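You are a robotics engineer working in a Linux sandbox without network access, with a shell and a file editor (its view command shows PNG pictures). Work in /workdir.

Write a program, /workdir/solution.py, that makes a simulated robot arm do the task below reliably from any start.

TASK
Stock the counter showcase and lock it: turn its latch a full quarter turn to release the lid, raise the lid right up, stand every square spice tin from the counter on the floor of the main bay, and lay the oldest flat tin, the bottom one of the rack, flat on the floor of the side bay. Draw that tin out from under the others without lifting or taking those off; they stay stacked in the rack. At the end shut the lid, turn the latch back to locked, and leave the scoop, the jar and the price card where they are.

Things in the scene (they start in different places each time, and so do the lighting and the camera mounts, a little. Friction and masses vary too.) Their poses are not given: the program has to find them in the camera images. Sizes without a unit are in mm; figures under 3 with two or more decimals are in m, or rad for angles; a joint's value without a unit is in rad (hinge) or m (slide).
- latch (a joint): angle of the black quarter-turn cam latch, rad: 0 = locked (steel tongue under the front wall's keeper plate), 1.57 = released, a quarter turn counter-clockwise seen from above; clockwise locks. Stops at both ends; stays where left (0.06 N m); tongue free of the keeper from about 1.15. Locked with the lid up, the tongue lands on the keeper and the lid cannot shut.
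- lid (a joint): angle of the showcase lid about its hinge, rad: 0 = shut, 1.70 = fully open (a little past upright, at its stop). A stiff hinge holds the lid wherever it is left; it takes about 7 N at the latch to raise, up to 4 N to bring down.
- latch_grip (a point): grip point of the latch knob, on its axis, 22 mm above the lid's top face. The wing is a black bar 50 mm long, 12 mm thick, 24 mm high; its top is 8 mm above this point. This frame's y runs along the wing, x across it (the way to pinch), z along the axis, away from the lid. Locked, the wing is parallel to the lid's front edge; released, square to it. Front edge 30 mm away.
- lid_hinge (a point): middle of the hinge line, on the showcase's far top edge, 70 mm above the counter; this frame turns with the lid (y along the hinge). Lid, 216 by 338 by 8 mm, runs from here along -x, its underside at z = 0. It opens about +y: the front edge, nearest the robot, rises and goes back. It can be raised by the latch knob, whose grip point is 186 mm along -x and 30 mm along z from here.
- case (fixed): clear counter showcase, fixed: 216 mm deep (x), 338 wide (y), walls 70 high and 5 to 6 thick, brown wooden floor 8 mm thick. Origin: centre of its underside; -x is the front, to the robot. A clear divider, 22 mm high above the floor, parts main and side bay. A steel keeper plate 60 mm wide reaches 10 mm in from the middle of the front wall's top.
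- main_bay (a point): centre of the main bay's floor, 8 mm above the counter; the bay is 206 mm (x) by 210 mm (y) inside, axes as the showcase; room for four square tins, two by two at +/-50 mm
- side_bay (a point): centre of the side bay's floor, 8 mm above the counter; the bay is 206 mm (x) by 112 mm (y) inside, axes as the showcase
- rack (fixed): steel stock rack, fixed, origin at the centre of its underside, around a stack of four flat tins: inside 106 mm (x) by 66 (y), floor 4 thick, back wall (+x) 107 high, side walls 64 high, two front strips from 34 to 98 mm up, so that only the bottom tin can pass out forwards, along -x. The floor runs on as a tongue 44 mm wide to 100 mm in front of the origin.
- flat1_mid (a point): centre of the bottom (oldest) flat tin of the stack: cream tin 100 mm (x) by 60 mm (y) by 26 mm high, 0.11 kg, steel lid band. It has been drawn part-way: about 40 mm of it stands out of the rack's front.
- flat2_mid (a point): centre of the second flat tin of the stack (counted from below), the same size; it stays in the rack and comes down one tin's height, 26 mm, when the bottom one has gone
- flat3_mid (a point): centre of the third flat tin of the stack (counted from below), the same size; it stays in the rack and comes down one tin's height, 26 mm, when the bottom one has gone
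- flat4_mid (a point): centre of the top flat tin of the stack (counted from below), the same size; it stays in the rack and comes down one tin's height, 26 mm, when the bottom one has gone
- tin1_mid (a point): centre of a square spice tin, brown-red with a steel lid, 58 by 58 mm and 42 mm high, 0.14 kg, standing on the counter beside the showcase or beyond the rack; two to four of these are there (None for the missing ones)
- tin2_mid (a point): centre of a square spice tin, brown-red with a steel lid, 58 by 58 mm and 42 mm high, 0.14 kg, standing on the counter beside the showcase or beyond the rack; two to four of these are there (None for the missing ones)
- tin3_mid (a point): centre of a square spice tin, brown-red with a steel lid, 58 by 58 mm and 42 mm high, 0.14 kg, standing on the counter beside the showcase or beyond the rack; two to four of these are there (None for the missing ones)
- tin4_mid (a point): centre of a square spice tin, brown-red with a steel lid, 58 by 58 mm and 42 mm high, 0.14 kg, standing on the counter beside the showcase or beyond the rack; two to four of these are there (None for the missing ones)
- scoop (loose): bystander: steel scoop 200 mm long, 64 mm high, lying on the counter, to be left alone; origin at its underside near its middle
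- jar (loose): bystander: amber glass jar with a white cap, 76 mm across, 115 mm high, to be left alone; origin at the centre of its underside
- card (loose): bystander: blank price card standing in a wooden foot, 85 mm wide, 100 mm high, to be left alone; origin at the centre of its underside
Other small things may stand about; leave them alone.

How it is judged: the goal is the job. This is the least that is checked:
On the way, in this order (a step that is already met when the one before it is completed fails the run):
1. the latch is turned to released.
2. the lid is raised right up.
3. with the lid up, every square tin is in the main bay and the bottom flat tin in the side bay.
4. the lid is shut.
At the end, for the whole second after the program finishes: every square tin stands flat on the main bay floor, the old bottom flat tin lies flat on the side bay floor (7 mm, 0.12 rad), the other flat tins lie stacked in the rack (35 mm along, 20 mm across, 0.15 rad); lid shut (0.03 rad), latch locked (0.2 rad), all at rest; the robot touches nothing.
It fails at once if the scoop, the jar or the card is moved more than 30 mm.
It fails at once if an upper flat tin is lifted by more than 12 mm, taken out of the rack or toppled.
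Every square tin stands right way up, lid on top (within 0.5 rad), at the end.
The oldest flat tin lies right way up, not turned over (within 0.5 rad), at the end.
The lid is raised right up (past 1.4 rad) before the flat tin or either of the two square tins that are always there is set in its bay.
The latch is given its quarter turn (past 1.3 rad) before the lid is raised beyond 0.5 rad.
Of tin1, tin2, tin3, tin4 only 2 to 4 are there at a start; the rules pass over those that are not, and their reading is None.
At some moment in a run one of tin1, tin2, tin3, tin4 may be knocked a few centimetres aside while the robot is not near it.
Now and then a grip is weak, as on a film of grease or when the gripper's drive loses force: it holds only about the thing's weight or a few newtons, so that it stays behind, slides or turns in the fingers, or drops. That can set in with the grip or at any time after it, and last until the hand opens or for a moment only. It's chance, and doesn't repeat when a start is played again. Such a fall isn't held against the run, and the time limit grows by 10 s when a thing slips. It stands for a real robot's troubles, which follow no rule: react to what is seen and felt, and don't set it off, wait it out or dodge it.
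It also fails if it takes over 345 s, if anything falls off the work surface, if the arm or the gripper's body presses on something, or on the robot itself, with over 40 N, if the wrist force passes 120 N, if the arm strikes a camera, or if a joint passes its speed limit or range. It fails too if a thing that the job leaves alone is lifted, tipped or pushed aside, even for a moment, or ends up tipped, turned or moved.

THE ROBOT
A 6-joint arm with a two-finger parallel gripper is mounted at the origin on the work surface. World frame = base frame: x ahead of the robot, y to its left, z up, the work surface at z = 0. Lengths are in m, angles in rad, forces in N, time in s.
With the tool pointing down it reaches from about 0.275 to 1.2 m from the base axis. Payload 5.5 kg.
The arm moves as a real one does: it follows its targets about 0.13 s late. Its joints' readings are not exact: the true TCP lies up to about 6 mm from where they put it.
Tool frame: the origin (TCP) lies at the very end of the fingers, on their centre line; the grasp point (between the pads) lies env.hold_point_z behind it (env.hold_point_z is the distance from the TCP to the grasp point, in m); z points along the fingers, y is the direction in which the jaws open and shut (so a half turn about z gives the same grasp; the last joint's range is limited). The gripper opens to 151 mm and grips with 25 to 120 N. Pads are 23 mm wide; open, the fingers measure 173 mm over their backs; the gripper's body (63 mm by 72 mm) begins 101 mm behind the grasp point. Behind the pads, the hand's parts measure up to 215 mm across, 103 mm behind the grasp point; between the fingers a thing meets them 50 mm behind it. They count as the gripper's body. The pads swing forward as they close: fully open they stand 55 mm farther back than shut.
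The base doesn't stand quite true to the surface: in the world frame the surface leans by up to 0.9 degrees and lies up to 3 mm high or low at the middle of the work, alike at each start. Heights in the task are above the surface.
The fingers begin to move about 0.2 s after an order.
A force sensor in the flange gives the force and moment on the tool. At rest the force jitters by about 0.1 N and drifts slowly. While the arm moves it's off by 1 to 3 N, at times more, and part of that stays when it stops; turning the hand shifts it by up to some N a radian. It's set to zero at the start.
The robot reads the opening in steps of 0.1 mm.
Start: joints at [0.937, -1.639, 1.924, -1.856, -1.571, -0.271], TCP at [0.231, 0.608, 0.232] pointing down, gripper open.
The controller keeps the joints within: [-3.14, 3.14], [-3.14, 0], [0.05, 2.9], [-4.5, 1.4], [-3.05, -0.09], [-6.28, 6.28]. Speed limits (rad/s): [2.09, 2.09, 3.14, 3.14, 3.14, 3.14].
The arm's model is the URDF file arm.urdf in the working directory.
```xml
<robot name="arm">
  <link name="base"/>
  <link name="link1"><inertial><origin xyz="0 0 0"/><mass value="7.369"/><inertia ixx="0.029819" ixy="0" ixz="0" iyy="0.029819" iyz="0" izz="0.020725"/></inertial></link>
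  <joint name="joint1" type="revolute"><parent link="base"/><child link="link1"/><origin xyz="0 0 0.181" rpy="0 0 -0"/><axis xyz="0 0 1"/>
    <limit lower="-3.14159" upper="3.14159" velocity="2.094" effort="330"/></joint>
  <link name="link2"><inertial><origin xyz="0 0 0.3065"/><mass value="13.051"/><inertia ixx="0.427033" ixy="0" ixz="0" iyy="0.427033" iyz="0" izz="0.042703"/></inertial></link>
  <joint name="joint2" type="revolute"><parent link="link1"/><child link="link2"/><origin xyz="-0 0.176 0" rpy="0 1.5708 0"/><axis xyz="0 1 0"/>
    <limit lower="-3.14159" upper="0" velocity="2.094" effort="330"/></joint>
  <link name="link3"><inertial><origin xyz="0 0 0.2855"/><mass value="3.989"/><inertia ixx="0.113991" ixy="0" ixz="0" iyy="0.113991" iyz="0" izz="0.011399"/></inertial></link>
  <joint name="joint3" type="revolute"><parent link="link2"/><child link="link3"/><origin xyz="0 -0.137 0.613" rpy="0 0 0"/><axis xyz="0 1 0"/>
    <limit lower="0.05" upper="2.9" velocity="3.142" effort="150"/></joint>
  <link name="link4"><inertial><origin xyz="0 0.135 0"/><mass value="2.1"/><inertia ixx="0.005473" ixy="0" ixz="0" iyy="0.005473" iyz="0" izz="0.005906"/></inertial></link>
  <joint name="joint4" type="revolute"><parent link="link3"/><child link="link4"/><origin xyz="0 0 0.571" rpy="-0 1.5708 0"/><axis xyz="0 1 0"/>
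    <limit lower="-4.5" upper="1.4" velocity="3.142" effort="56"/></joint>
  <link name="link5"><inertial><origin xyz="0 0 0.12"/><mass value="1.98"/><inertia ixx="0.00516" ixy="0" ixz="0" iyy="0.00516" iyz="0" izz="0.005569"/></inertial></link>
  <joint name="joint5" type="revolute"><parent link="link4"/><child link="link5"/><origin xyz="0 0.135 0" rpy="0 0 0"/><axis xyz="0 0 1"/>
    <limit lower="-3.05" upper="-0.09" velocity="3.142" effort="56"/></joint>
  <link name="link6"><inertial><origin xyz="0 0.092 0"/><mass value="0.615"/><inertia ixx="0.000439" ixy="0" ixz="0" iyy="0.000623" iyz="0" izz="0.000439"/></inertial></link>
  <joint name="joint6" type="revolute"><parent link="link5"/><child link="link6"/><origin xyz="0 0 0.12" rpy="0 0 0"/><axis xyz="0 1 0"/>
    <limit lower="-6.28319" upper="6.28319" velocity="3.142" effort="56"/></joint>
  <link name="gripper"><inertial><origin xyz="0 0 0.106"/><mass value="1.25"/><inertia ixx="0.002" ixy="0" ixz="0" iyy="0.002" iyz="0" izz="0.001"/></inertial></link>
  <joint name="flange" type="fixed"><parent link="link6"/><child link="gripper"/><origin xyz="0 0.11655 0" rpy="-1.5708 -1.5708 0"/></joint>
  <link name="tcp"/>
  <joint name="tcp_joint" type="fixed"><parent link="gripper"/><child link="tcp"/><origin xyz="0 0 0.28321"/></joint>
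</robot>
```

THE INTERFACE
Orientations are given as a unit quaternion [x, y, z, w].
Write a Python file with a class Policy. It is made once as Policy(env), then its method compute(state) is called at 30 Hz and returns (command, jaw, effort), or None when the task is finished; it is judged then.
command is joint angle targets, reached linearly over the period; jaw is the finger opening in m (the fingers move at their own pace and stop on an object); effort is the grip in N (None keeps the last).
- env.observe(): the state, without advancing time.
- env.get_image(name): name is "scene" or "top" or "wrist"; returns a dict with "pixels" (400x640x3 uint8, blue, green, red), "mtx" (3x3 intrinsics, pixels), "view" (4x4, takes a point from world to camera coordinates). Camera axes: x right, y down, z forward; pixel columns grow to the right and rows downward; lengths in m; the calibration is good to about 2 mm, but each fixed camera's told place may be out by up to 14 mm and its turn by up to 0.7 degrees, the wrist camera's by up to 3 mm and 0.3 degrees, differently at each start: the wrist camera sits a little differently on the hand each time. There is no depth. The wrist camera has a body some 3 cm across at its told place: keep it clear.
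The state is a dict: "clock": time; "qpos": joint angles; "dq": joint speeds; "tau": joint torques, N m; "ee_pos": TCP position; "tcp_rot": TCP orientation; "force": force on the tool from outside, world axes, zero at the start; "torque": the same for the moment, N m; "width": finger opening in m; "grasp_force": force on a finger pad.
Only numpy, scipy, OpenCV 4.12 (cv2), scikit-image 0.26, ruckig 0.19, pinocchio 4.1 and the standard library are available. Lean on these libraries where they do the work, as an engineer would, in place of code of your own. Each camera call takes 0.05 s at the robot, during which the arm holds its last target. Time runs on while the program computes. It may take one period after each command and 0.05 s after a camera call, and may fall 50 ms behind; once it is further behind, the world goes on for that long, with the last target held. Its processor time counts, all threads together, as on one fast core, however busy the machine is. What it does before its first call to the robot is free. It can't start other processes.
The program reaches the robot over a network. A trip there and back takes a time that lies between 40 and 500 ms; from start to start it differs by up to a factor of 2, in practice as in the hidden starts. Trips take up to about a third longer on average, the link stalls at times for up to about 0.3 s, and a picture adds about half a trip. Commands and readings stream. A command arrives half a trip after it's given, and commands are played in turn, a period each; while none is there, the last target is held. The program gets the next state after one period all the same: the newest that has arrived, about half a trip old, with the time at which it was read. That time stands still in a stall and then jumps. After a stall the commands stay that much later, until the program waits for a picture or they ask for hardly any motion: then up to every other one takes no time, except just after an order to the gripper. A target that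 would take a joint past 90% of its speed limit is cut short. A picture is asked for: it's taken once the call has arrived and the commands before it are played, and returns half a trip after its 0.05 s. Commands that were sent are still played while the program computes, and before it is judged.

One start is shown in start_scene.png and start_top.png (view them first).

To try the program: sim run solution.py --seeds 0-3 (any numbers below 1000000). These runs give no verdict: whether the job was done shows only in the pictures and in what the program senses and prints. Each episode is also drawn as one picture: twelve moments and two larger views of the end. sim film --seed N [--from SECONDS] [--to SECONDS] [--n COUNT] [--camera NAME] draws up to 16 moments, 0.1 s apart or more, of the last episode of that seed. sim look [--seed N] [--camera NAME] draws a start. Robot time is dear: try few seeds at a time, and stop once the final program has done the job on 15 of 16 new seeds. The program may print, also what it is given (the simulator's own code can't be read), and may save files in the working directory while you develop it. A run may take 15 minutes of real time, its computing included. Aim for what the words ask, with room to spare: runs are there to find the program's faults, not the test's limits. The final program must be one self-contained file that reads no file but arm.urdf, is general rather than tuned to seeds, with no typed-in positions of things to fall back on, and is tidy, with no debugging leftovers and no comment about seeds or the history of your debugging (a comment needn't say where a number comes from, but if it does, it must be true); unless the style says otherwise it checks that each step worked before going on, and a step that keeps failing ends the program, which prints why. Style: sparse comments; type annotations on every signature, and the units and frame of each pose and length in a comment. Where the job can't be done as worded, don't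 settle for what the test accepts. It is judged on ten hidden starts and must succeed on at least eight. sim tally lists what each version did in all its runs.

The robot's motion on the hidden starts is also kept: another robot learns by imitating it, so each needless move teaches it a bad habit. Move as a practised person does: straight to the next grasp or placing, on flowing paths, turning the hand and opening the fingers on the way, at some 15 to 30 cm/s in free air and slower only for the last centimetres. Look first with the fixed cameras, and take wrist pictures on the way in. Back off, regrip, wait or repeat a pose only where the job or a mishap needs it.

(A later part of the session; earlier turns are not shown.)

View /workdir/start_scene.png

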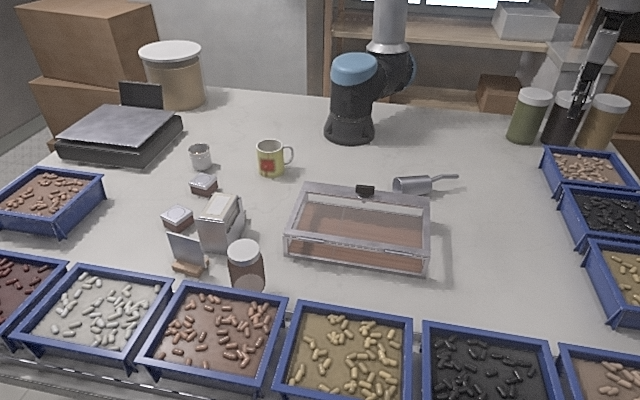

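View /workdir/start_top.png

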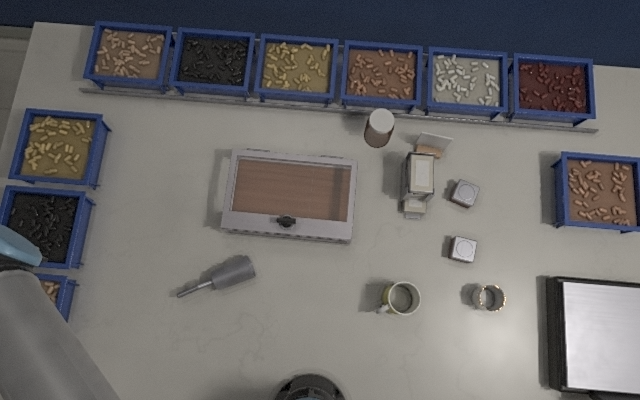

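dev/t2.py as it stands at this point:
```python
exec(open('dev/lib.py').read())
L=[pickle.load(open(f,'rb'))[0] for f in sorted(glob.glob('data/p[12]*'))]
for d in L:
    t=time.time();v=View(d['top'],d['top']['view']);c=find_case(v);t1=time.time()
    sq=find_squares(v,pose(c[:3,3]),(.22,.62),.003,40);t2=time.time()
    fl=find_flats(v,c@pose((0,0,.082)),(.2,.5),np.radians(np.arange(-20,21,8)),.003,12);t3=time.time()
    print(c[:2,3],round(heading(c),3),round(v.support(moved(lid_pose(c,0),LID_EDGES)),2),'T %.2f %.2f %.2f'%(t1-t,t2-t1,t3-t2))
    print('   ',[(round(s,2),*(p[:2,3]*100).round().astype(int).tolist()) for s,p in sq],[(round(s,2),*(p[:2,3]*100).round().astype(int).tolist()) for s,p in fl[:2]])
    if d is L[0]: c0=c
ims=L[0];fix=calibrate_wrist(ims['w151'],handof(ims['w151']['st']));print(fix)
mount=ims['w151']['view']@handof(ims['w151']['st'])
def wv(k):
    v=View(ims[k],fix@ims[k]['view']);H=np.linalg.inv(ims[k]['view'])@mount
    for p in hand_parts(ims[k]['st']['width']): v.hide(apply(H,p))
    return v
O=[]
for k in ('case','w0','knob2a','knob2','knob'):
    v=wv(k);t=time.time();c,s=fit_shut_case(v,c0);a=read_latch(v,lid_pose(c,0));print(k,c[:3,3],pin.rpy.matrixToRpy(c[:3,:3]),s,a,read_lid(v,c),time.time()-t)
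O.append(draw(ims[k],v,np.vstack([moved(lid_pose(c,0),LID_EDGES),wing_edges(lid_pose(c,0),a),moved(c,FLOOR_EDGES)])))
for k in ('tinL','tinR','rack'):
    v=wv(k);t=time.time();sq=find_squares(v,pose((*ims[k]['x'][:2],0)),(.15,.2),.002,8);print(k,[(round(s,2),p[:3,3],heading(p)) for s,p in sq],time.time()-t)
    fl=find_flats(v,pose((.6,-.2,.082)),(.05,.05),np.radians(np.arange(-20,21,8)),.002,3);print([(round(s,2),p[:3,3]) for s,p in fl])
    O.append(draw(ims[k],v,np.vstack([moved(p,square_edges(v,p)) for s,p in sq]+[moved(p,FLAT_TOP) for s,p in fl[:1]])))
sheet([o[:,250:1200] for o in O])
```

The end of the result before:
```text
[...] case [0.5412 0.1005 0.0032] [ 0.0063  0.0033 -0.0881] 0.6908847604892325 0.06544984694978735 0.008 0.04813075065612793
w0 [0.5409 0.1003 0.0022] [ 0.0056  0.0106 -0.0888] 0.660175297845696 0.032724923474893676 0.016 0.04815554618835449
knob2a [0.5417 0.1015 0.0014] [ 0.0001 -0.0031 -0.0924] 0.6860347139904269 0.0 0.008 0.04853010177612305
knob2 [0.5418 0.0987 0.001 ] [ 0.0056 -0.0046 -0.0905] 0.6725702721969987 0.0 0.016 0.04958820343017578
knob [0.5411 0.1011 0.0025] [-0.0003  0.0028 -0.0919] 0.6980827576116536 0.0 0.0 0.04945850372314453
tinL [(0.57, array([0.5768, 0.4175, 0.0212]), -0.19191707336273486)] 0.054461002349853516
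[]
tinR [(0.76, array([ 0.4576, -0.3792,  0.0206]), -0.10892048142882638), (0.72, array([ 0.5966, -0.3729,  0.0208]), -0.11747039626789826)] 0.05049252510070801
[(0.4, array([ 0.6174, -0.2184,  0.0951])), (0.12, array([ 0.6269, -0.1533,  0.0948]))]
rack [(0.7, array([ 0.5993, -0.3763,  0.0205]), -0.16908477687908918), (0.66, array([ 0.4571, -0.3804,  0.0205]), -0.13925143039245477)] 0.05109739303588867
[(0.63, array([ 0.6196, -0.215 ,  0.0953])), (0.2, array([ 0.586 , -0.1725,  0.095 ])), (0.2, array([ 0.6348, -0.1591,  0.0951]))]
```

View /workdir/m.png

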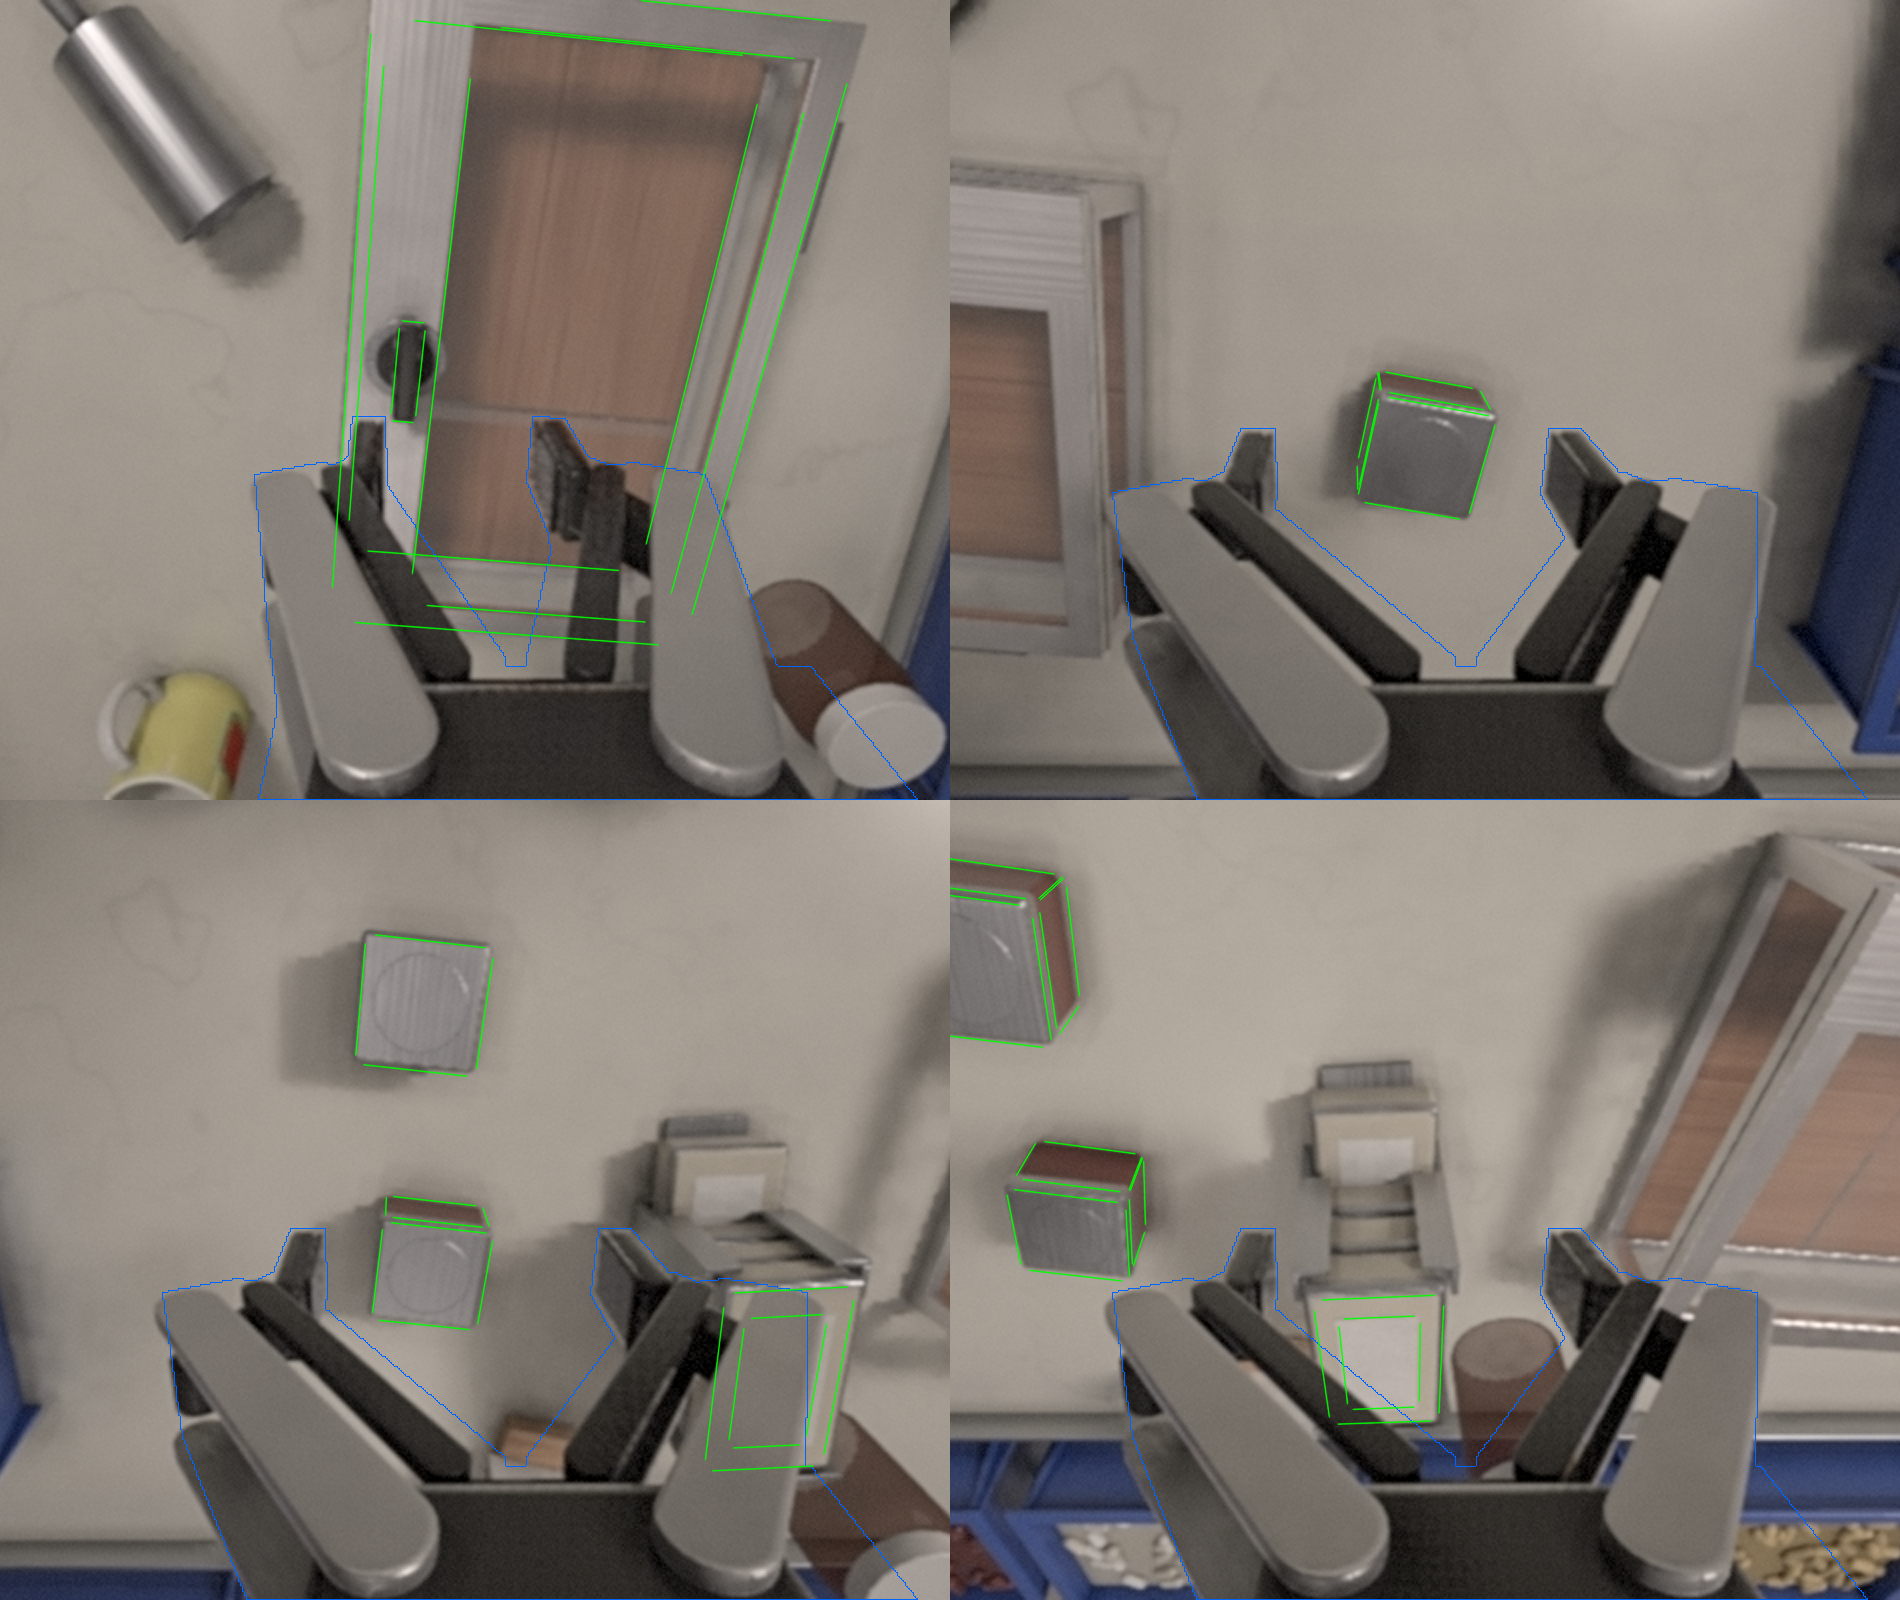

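```bash
cd /workdir; cat > dev/t3.py <<'E'
exec(open('dev/lib.py').read())
L=[pickle.load(open(f,'rb'))[0] for f in sorted(glob.glob('data/p[12]*'))]
for d in L:
    v=View(d['top'],d['top']['view']);c=find_case(v);sv=View(d['scene'],d['scene']['view']);rows=[]
    for k,lid in enumerate(find_rectangles(v,pose((*c[:2,3],.042)),(.22,.55),SQUARE[:2],np.radians(np.arange(-45,45,10)),.003,30)):
        tin=lid@pose((0,0,-.021))
        if (np.abs(apply(np.linalg.inv(c),tin[:3,3])[:2])<(.13,.19)).all(): continue
        tin=settle(v,tin,square_edges(v,tin),.001,(2,1.5))
        sup=v.support(moved(tin,square_edges(v,tin)));top=v.tint(apply(tin@SQUARE_FACES[0][0],patch(.02,.02)))
        R=[]
        for w,sh in ((v,[0]),(sv,np.arange(-.021,.022,.007))):
            f=max((tin@f for f,_ in SQUARE_FACES[1:5]),key=lambda f:facing(w,f))
            R.append(max(w.tint(apply(f,patch(.02,.007))+(a,b,0))[1] for a in sh for b in sh))
        if sup>.4: rows.append('%2d (%.0f,%.0f) sup %.2f top %.2f %.2f red %.2f %.2f'%(k,*tin[:2,3]*100,sup,*top[1:],*R))
    print('\n'.join(rows),'\n')
E
python3 dev/t3.py
```

```text
 0 (58,41) sup 0.67 top -0.01 -0.06 red 0.11 0.04
 1 (60,41) sup 0.70 top -0.01 -0.05 red 0.11 0.00
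 3 (46,-38) sup 0.64 top -0.01 -0.05 red 0.09 0.14
 4 (60,-37) sup 0.68 top -0.01 -0.06 red 0.08 0.17
12 (73,64) sup 0.48 top -0.05 -0.17 red -0.01 -0.00
13 (71,-28) sup 0.42 top 0.14 0.13 red 0.01 0.10
14 (59,39) sup 0.44 top -0.01 -0.05 red 0.01 0.02
19 (57,64) sup 0.44 top -0.15 -0.40 red -0.01 -0.01
20 (74,62) sup 0.41 top -0.00 -0.02 red -0.00 0.01
22 (73,-12) sup 0.45 top 0.09 0.03 red 0.00 0.06
24 (52,65) sup 0.46 top -0.12 -0.33 red -0.02 -0.01 

 0 (47,42) sup 0.77 top -0.04 -0.02 red 0.12 0.26
 1 (59,41) sup 0.79 top -0.04 -0.02 red 0.15 0.23
 2 (46,42) sup 0.68 top -0.04 -0.02 red 0.06 0.26
 3 (47,41) sup 0.63 top -0.04 -0.02 red 0.05 0.21
 4 (57,37) sup 0.41 top 0.02 -0.00 red -0.00 0.20
 5 (46,-36) sup 0.65 top -0.04 -0.02 red 0.12 0.24
 6 (59,40) sup 0.68 top -0.04 -0.02 red 0.10 0.21
 7 (46,37) sup 0.40 top 0.02 0.01 red 0.00 0.04
 8 (57,37) sup 0.48 top 0.02 -0.00 red -0.00 0.02
11 (47,61) sup 0.45 top -0.03 -0.03 red -0.03 0.00
12 (56,-21) sup 0.40 top -0.02 0.04 red -0.01 0.04
15 (46,39) sup 0.43 top 0.02 0.00 red 0.01 0.26
16 (59,-39) sup 0.81 top -0.03 -0.02 red 0.21 0.29
17 (47,39) sup 0.44 top -0.03 -0.02 red 0.00 0.26
18 (74,-28) sup 0.47 top 0.08 0.16 red 0.01 0.12
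19 (58,40) sup 0.48 top -0.04 -0.02 red 0.02 0.23
20 (53,63) sup 0.41 top -0.03 -0.03 red -0.03 0.00
21 (55,62) sup 0.42 top -0.03 -0.04 red -0.03 0.00
23 (49,61) sup 0.41 top -0.03 -0.02 red -0.03 0.00
25 (74,-13) sup 0.47 top 0.13 0.05 red 0.01 0.14
27 (33,19) sup 0.71 top -0.02 -0.02 red 0.01 -0.02
28 (33,15) sup 0.67 top 0.01 -0.00 red 0.00 0.08 

 0 (75,-12) sup 0.64 top -0.00 -0.03 red 0.10 0.06
 1 (53,-22) sup 0.46 top 0.01 -0.01 red 0.02 0.02
 2 (67,64) sup 0.55 top -0.13 -0.35 red -0.01 -0.01
 3 (54,65) sup 0.46 top -0.15 -0.37 red -0.01 -0.01
 4 (68,65) sup 0.50 top -0.13 -0.33 red -0.03 -0.01
 5 (57,40) sup 0.67 top 0.01 -0.09 red 0.13 0.14
 6 (43,-37) sup 0.64 top 0.01 -0.09 red 0.05 0.13
 7 (49,66) sup 0.44 top -0.18 -0.44 red -0.01 -0.01
 8 (54,64) sup 0.52 top -0.12 -0.32 red -0.01 -0.01
 9 (56,-38) sup 0.62 top 0.01 -0.09 red 0.07 0.15
10 (63,66) sup 0.43 top -0.11 -0.31 red -0.03 -0.01
11 (59,65) sup 0.43 top -0.14 -0.36 red -0.01 -0.01
12 (72,-29) sup 0.55 top 0.02 -0.01 red 0.06 0.12
13 (36,-20) sup 0.44 top 0.00 0.01 red 0.00 0.00
15 (64,65) sup 0.41 top -0.12 -0.33 red -0.01 -0.01
18 (60,65) sup 0.50 top -0.12 -0.32 red -0.01 -0.01
19 (61,65) sup 0.40 top -0.12 -0.32 red -0.01 -0.01
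23 (53,65) sup 0.52 top -0.14 -0.37 red -0.01 -0.01
24 (74,-30) sup 0.47 top -0.00 -0.03 red 0.15 0.12
25 (35,-41) sup 0.44 top 0.00 0.00 red -0.00 0.00
27 (44,65) sup 0.44 top -0.14 -0.35 red -0.01 -0.01
28 (35,-42) sup 0.42 top 0.00 0.00 red -0.00 0.00 

 0 (67,67) sup 0.55 top -0.15 -0.37 red -0.02 -0.02
 1 (44,43) sup 0.75 top -0.02 -0.02 red 0.06 0.23
 2 (68,68) sup 0.58 top -0.17 -0.37 red -0.04 -0.03
 3 (45,-35) sup 0.78 top -0.02 -0.02 red 0.10 0.18
 4 (56,-34) sup 0.60 top -0.02 -0.02 red 0.11 0.20
 5 (58,67) sup 0.43 top -0.17 -0.39 red -0.01 -0.02
 6 (53,67) sup 0.43 top -0.14 -0.36 red -0.02 -0.02
 7 (46,68) sup 0.47 top -0.20 -0.43 red -0.06 -0.08
 8 (44,67) sup 0.42 top -0.18 -0.42 red -0.01 -0.01
 9 (61,67) sup 0.41 top -0.16 -0.38 red -0.01 -0.01
10 (38,67) sup 0.40 top -0.19 -0.41 red -0.02 -0.01
13 (52,67) sup 0.55 top -0.18 -0.41 red -0.02 -0.03
14 (31,67) sup 0.43 top -0.18 -0.42 red -0.01 -0.02
15 (45,67) sup 0.44 top -0.20 -0.43 red -0.02 -0.01
17 (55,67) sup 0.51 top -0.13 -0.36 red -0.01 -0.04
18 (69,-25) sup 0.40 top 0.10 0.13 red 0.01 0.01
19 (55,42) sup 0.57 top -0.02 -0.02 red 0.06 0.27
20 (50,68) sup 0.45 top -0.22 -0.46 red -0.03 0.07
21 (67,68) sup 0.42 top -0.13 -0.36 red -0.02 -0.11
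23 (53,68) sup 0.46 top -0.19 -0.42 red -0.07 -0.05
24 (67,66) sup 0.46 top -0.13 -0.39 red -0.01 -0.01
26 (68,69) sup 0.41 top -0.01 -0.09 red -0.04 -0.07
27 (50,68) sup 0.49 top -0.21 -0.44 red -0.02 0.00
29 (53,-22) sup 0.40 top 0.01 0.04 red 0.01 0.01 

 0 (30,-22) sup 0.52 top 0.00 0.04 red 0.00 0.63
 1 (45,41) sup 0.67 top 0.02 -0.03 red 0.08 0.27
 2 (32,-45) sup 0.44 top 0.01 0.01 red 0.02 -0.00
 3 (66,63) sup 0.42 top -0.10 -0.30 red -0.01 -0.00
 4 (46,-38) sup 0.67 top 0.02 -0.03 red 0.08 0.29
 7 (53,-23) sup 0.46 top 0.02 0.04 red 0.03 0.04
 8 (73,-30) sup 0.49 top 0.05 0.05 red 0.04 0.11
14 (50,60) sup 0.42 top -0.01 -0.04 red -0.00 -0.00
19 (70,-29) sup 0.44 top 0.08 0.09 red 0.02 0.11
23 (39,22) sup 0.49 top 0.00 -0.00 red 0.01 0.06
24 (39,20) sup 0.44 top 0.01 -0.01 red 0.00 0.06
25 (64,64) sup 0.49 top -0.09 -0.29 red -0.01 -0.00
26 (70,-28) sup 0.47 top 0.06 0.06 red 0.02 0.05
27 (72,-30) sup 0.42 top 0.11 0.15 red 0.05 0.12 

 0 (58,39) sup 0.66 top 0.01 -0.06 red 0.08 0.18
 1 (68,65) sup 0.59 top -0.16 -0.42 red -0.01 -0.01
 2 (67,64) sup 0.43 top -0.15 -0.41 red -0.02 -0.00
 3 (45,40) sup 0.81 top 0.01 -0.06 red 0.12 0.24
 4 (69,66) sup 0.49 top -0.15 -0.37 red -0.02 -0.01
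 5 (59,-39) sup 0.72 top 0.02 -0.06 red 0.09 0.31
 6 (69,66) sup 0.44 top -0.00 -0.08 red -0.15 -0.01
 7 (46,64) sup 0.41 top -0.15 -0.39 red -0.02 -0.00
 9 (45,-36) sup 0.79 top 0.01 -0.06 red 0.14 0.22
11 (51,66) sup 0.41 top -0.12 -0.32 red -0.10 -0.01
14 (47,66) sup 0.49 top -0.14 -0.38 red -0.06 -0.01
16 (47,66) sup 0.58 top -0.15 -0.38 red -0.03 -0.01
19 (62,65) sup 0.42 top -0.15 -0.42 red -0.02 -0.00
20 (56,63) sup 0.48 top -0.14 -0.40 red -0.01 -0.00
21 (56,66) sup 0.48 top -0.16 -0.41 red -0.05 -0.01
24 (55,65) sup 0.43 top -0.13 -0.39 red -0.01 -0.00
25 (53,64) sup 0.49 top -0.06 -0.25 red -0.01 -0.00
27 (46,66) sup 0.53 top -0.12 -0.32 red -0.04 -0.02
28 (38,66) sup 0.51 top -0.11 -0.30 red -0.03 -0.03 

 0 (68,66) sup 0.58 top -0.11 -0.33 red -0.02 -0.00
 1 (67,65) sup 0.58 top -0.11 -0.34 red -0.00 -0.00
 2 (52,66) sup 0.47 top -0.13 -0.38 red -0.02 -0.00
 3 (69,-27) sup 0.41 top 0.11 0.11 red 0.01 0.14
 5 (50,65) sup 0.50 top -0.14 -0.38 red -0.01 -0.00
 6 (46,65) sup 0.45 top -0.19 -0.42 red -0.00 -0.00
 7 (68,67) sup 0.42 top -0.05 -0.19 red -0.09 -0.00
10 (58,66) sup 0.45 top -0.10 -0.33 red -0.02 -0.00
11 (52,65) sup 0.42 top -0.12 -0.34 red -0.01 -0.00
12 (59,-38) sup 0.65 top -0.02 -0.01 red 0.11 0.21
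13 (48,67) sup 0.44 top -0.20 -0.46 red -0.08 -0.00
14 (47,66) sup 0.44 top -0.21 -0.46 red -0.06 -0.00
15 (73,-28) sup 0.50 top 0.03 0.03 red 0.05 0.14
17 (44,-38) sup 0.75 top -0.02 -0.01 red 0.08 0.24
18 (31,65) sup 0.44 top -0.10 -0.31 red -0.01 -0.00
19 (38,66) sup 0.42 top -0.17 -0.40 red -0.02 -0.00
20 (42,66) sup 0.41 top -0.14 -0.37 red -0.04 -0.00
21 (56,65) sup 0.49 top -0.10 -0.33 red -0.00 -0.00
22 (71,-27) sup 0.45 top 0.13 0.15 red 0.01 0.13
23 (43,39) sup 0.77 top -0.02 -0.01 red 0.09 0.22
24 (55,67) sup 0.44 top -0.10 -0.30 red -0.08 -0.00
25 (62,65) sup 0.51 top -0.09 -0.32 red -0.00 -0.00
26 (72,67) sup 0.41 top -0.07 -0.23 red -0.00 -0.00 

 0 (59,-39) sup 0.68 top -0.04 -0.05 red 0.10 0.11
 1 (68,64) sup 0.54 top -0.14 -0.37 red -0.01 -0.00
 2 (70,66) sup 0.51 top -0.12 -0.33 red -0.06 -0.00
 3 (70,66) sup 0.50 top -0.13 -0.37 red -0.05 -0.00
 4 (55,-24) sup 0.41 top -0.01 0.03 red -0.01 -0.00
 5 (54,66) sup 0.47 top -0.11 -0.30 red -0.01 -0.00
 6 (65,66) sup 0.42 top -0.11 -0.34 red -0.02 -0.00
 7 (43,-39) sup 0.64 top -0.04 -0.05 red 0.09 0.11
 8 (59,65) sup 0.42 top -0.12 -0.35 red -0.01 -0.00
 9 (54,65) sup 0.45 top -0.10 -0.31 red -0.00 -0.00
10 (48,66) sup 0.46 top -0.16 -0.41 red -0.02 -0.00
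11 (44,39) sup 0.77 top -0.04 -0.06 red 0.10 0.14
12 (57,66) sup 0.45 top -0.11 -0.33 red -0.06 -0.00
14 (49,66) sup 0.44 top -0.17 -0.41 red -0.09 -0.00
16 (64,65) sup 0.50 top -0.13 -0.35 red -0.01 -0.00
18 (73,-13) sup 0.45 top 0.10 0.04 red 0.00 0.12
21 (73,-29) sup 0.50 top 0.02 0.05 red 0.03 0.08
22 (56,64) sup 0.43 top -0.12 -0.35 red -0.00 -0.00
25 (32,66) sup 0.42 top -0.13 -0.36 red -0.01 -0.01
28 (48,66) sup 0.48 top -0.17 -0.40 red -0.04 -0.00
29 (58,40) sup 0.78 top -0.04 -0.06 red 0.13 0.14 

 0 (32,-45) sup 0.50 top 0.00 0.00 red 0.00 -0.00
 1 (44,41) sup 0.75 top 0.02 -0.04 red 0.08 0.13
 4 (52,65) sup 0.50 top -0.09 -0.30 red -0.01 -0.01
 9 (55,-23) sup 0.41 top 0.02 0.05 red 0.02 0.03
10 (58,39) sup 0.58 top 0.02 -0.04 red 0.08 0.15
14 (37,-44) sup 0.42 top 0.00 0.00 red -0.00 0.00
15 (61,65) sup 0.44 top -0.08 -0.26 red -0.00 -0.01
16 (33,-43) sup 0.41 top 0.00 0.00 red -0.00 -0.00
19 (71,-28) sup 0.41 top 0.06 0.06 red 0.02 0.16
23 (33,25) sup 0.41 top 0.01 -0.02 red 0.02 0.01
26 (34,21) sup 0.40 top 0.02 -0.04 red 0.00 0.00
28 (43,64) sup 0.43 top -0.10 -0.31 red -0.01 -0.01 

 0 (58,42) sup 0.69 top -0.03 -0.03 red 0.09 0.21
 1 (46,42) sup 0.81 top -0.03 -0.03 red 0.13 0.23
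 5 (47,65) sup 0.41 top -0.13 -0.37 red -0.01 -0.00
 9 (72,-12) sup 0.45 top 0.13 0.06 red 0.01 0.18
14 (58,65) sup 0.48 top -0.12 -0.35 red -0.00 -0.00
15 (56,66) sup 0.41 top -0.10 -0.30 red -0.01 -0.00
16 (67,65) sup 0.49 top -0.12 -0.36 red -0.01 -0.00
20 (73,-28) sup 0.47 top 0.11 0.09 red 0.02 0.14
21 (58,42) sup 0.69 top -0.03 -0.03 red 0.09 0.21
22 (72,-13) sup 0.43 top 0.12 0.06 red 0.00 0.18
23 (61,-38) sup 0.69 top -0.03 -0.03 red 0.12 0.30 

 0 (56,39) sup 0.59 top -0.00 -0.05 red 0.04 0.12
 1 (68,64) sup 0.49 top -0.10 -0.30 red -0.01 -0.01
 2 (58,-37) sup 0.62 top -0.00 -0.06 red 0.10 0.13
 3 (69,-27) sup 0.45 top 0.13 0.15 red 0.03 0.04
 5 (34,14) sup 0.69 top -0.00 -0.00 red -0.00 -0.01
 9 (64,65) sup 0.47 top -0.09 -0.31 red -0.01 -0.01
11 (70,-27) sup 0.49 top 0.15 0.16 red 0.03 0.12
16 (72,-27) sup 0.47 top 0.10 0.09 red 0.03 0.14
17 (56,64) sup 0.42 top -0.09 -0.28 red -0.01 -0.01
19 (72,-12) sup 0.46 top 0.14 0.05 red 0.00 0.13
23 (72,-12) sup 0.46 top 0.13 0.05 red 0.01 0.14
27 (74,63) sup 0.42 top -0.01 -0.04 red -0.00 -0.01
28 (34,15) sup 0.40 top -0.00 -0.01 red -0.00 0.00 

 0 (29,-21) sup 0.60 top -0.01 0.06 red 0.00 0.69
 1 (31,-44) sup 0.49 top -0.01 0.00 red -0.00 0.01
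 2 (66,65) sup 0.56 top -0.17 -0.42 red -0.01 -0.00
 3 (34,-41) sup 0.47 top 0.00 -0.00 red -0.00 0.01
 4 (58,-39) sup 0.71 top -0.02 -0.02 red 0.10 0.22
 6 (43,-37) sup 0.64 top -0.03 -0.02 red 0.05 0.23
 7 (45,66) sup 0.43 top -0.18 -0.43 red -0.02 -0.01
 8 (53,65) sup 0.44 top -0.14 -0.39 red -0.01 -0.00
 9 (31,-42) sup 0.46 top -0.01 0.00 red 0.00 0.01
10 (44,65) sup 0.42 top -0.18 -0.43 red -0.01 -0.01
11 (59,65) sup 0.51 top -0.14 -0.39 red -0.01 -0.00
12 (71,-13) sup 0.47 top 0.12 0.06 red 0.00 0.20
13 (61,65) sup 0.41 top -0.15 -0.39 red -0.02 -0.00
14 (44,-38) sup 0.43 top -0.02 -0.02 red 0.04 0.18
16 (44,-36) sup 0.55 top -0.02 -0.02 red 0.02 0.19
17 (35,-18) sup 0.43 top 0.00 0.01 red 0.00 0.01
19 (37,66) sup 0.42 top -0.16 -0.40 red -0.01 -0.01
26 (31,-42) sup 0.47 top -0.01 0.00 red 0.01 0.01 

 0 (58,-38) sup 0.70 top -0.04 -0.00 red 0.13 0.20
 1 (43,-35) sup 0.84 top -0.04 -0.00 red 0.13 0.11
 2 (68,66) sup 0.56 top -0.18 -0.43 red -0.01 -0.01
 3 (46,40) sup 0.62 top -0.04 0.00 red 0.07 0.25
 4 (67,66) sup 0.53 top -0.16 -0.40 red -0.01 -0.02
 5 (56,42) sup 0.68 top -0.04 -0.00 red 0.08 0.21
 6 (54,67) sup 0.47 top -0.15 -0.39 red -0.01 -0.01
 7 (54,-22) sup 0.42 top -0.00 0.05 red -0.01 -0.00
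 8 (43,-35) sup 0.81 top -0.04 -0.00 red 0.13 0.11
 9 (46,66) sup 0.50 top -0.20 -0.45 red -0.01 -0.01
11 (73,-28) sup 0.51 top 0.07 0.10 red 0.05 0.12
12 (58,-38) sup 0.69 top -0.04 -0.00 red 0.13 0.21
13 (59,66) sup 0.41 top -0.16 -0.42 red -0.01 -0.01
14 (47,66) sup 0.41 top -0.20 -0.45 red -0.02 -0.01
16 (64,66) sup 0.52 top -0.16 -0.41 red -0.01 -0.01
17 (32,68) sup 0.45 top -0.18 -0.43 red -0.01 -0.05
19 (48,67) sup 0.43 top -0.21 -0.45 red -0.08 -0.01
22 (48,68) sup 0.46 top -0.21 -0.44 red -0.11 -0.08
23 (61,66) sup 0.41 top -0.16 -0.41 red -0.02 -0.01
25 (34,66) sup 0.41 top -0.18 -0.42 red -0.01 -0.01
26 (56,66) sup 0.44 top -0.16 -0.41 red -0.01 -0.01
27 (42,67) sup 0.40 top -0.18 -0.42 red -0.03 -0.02
```

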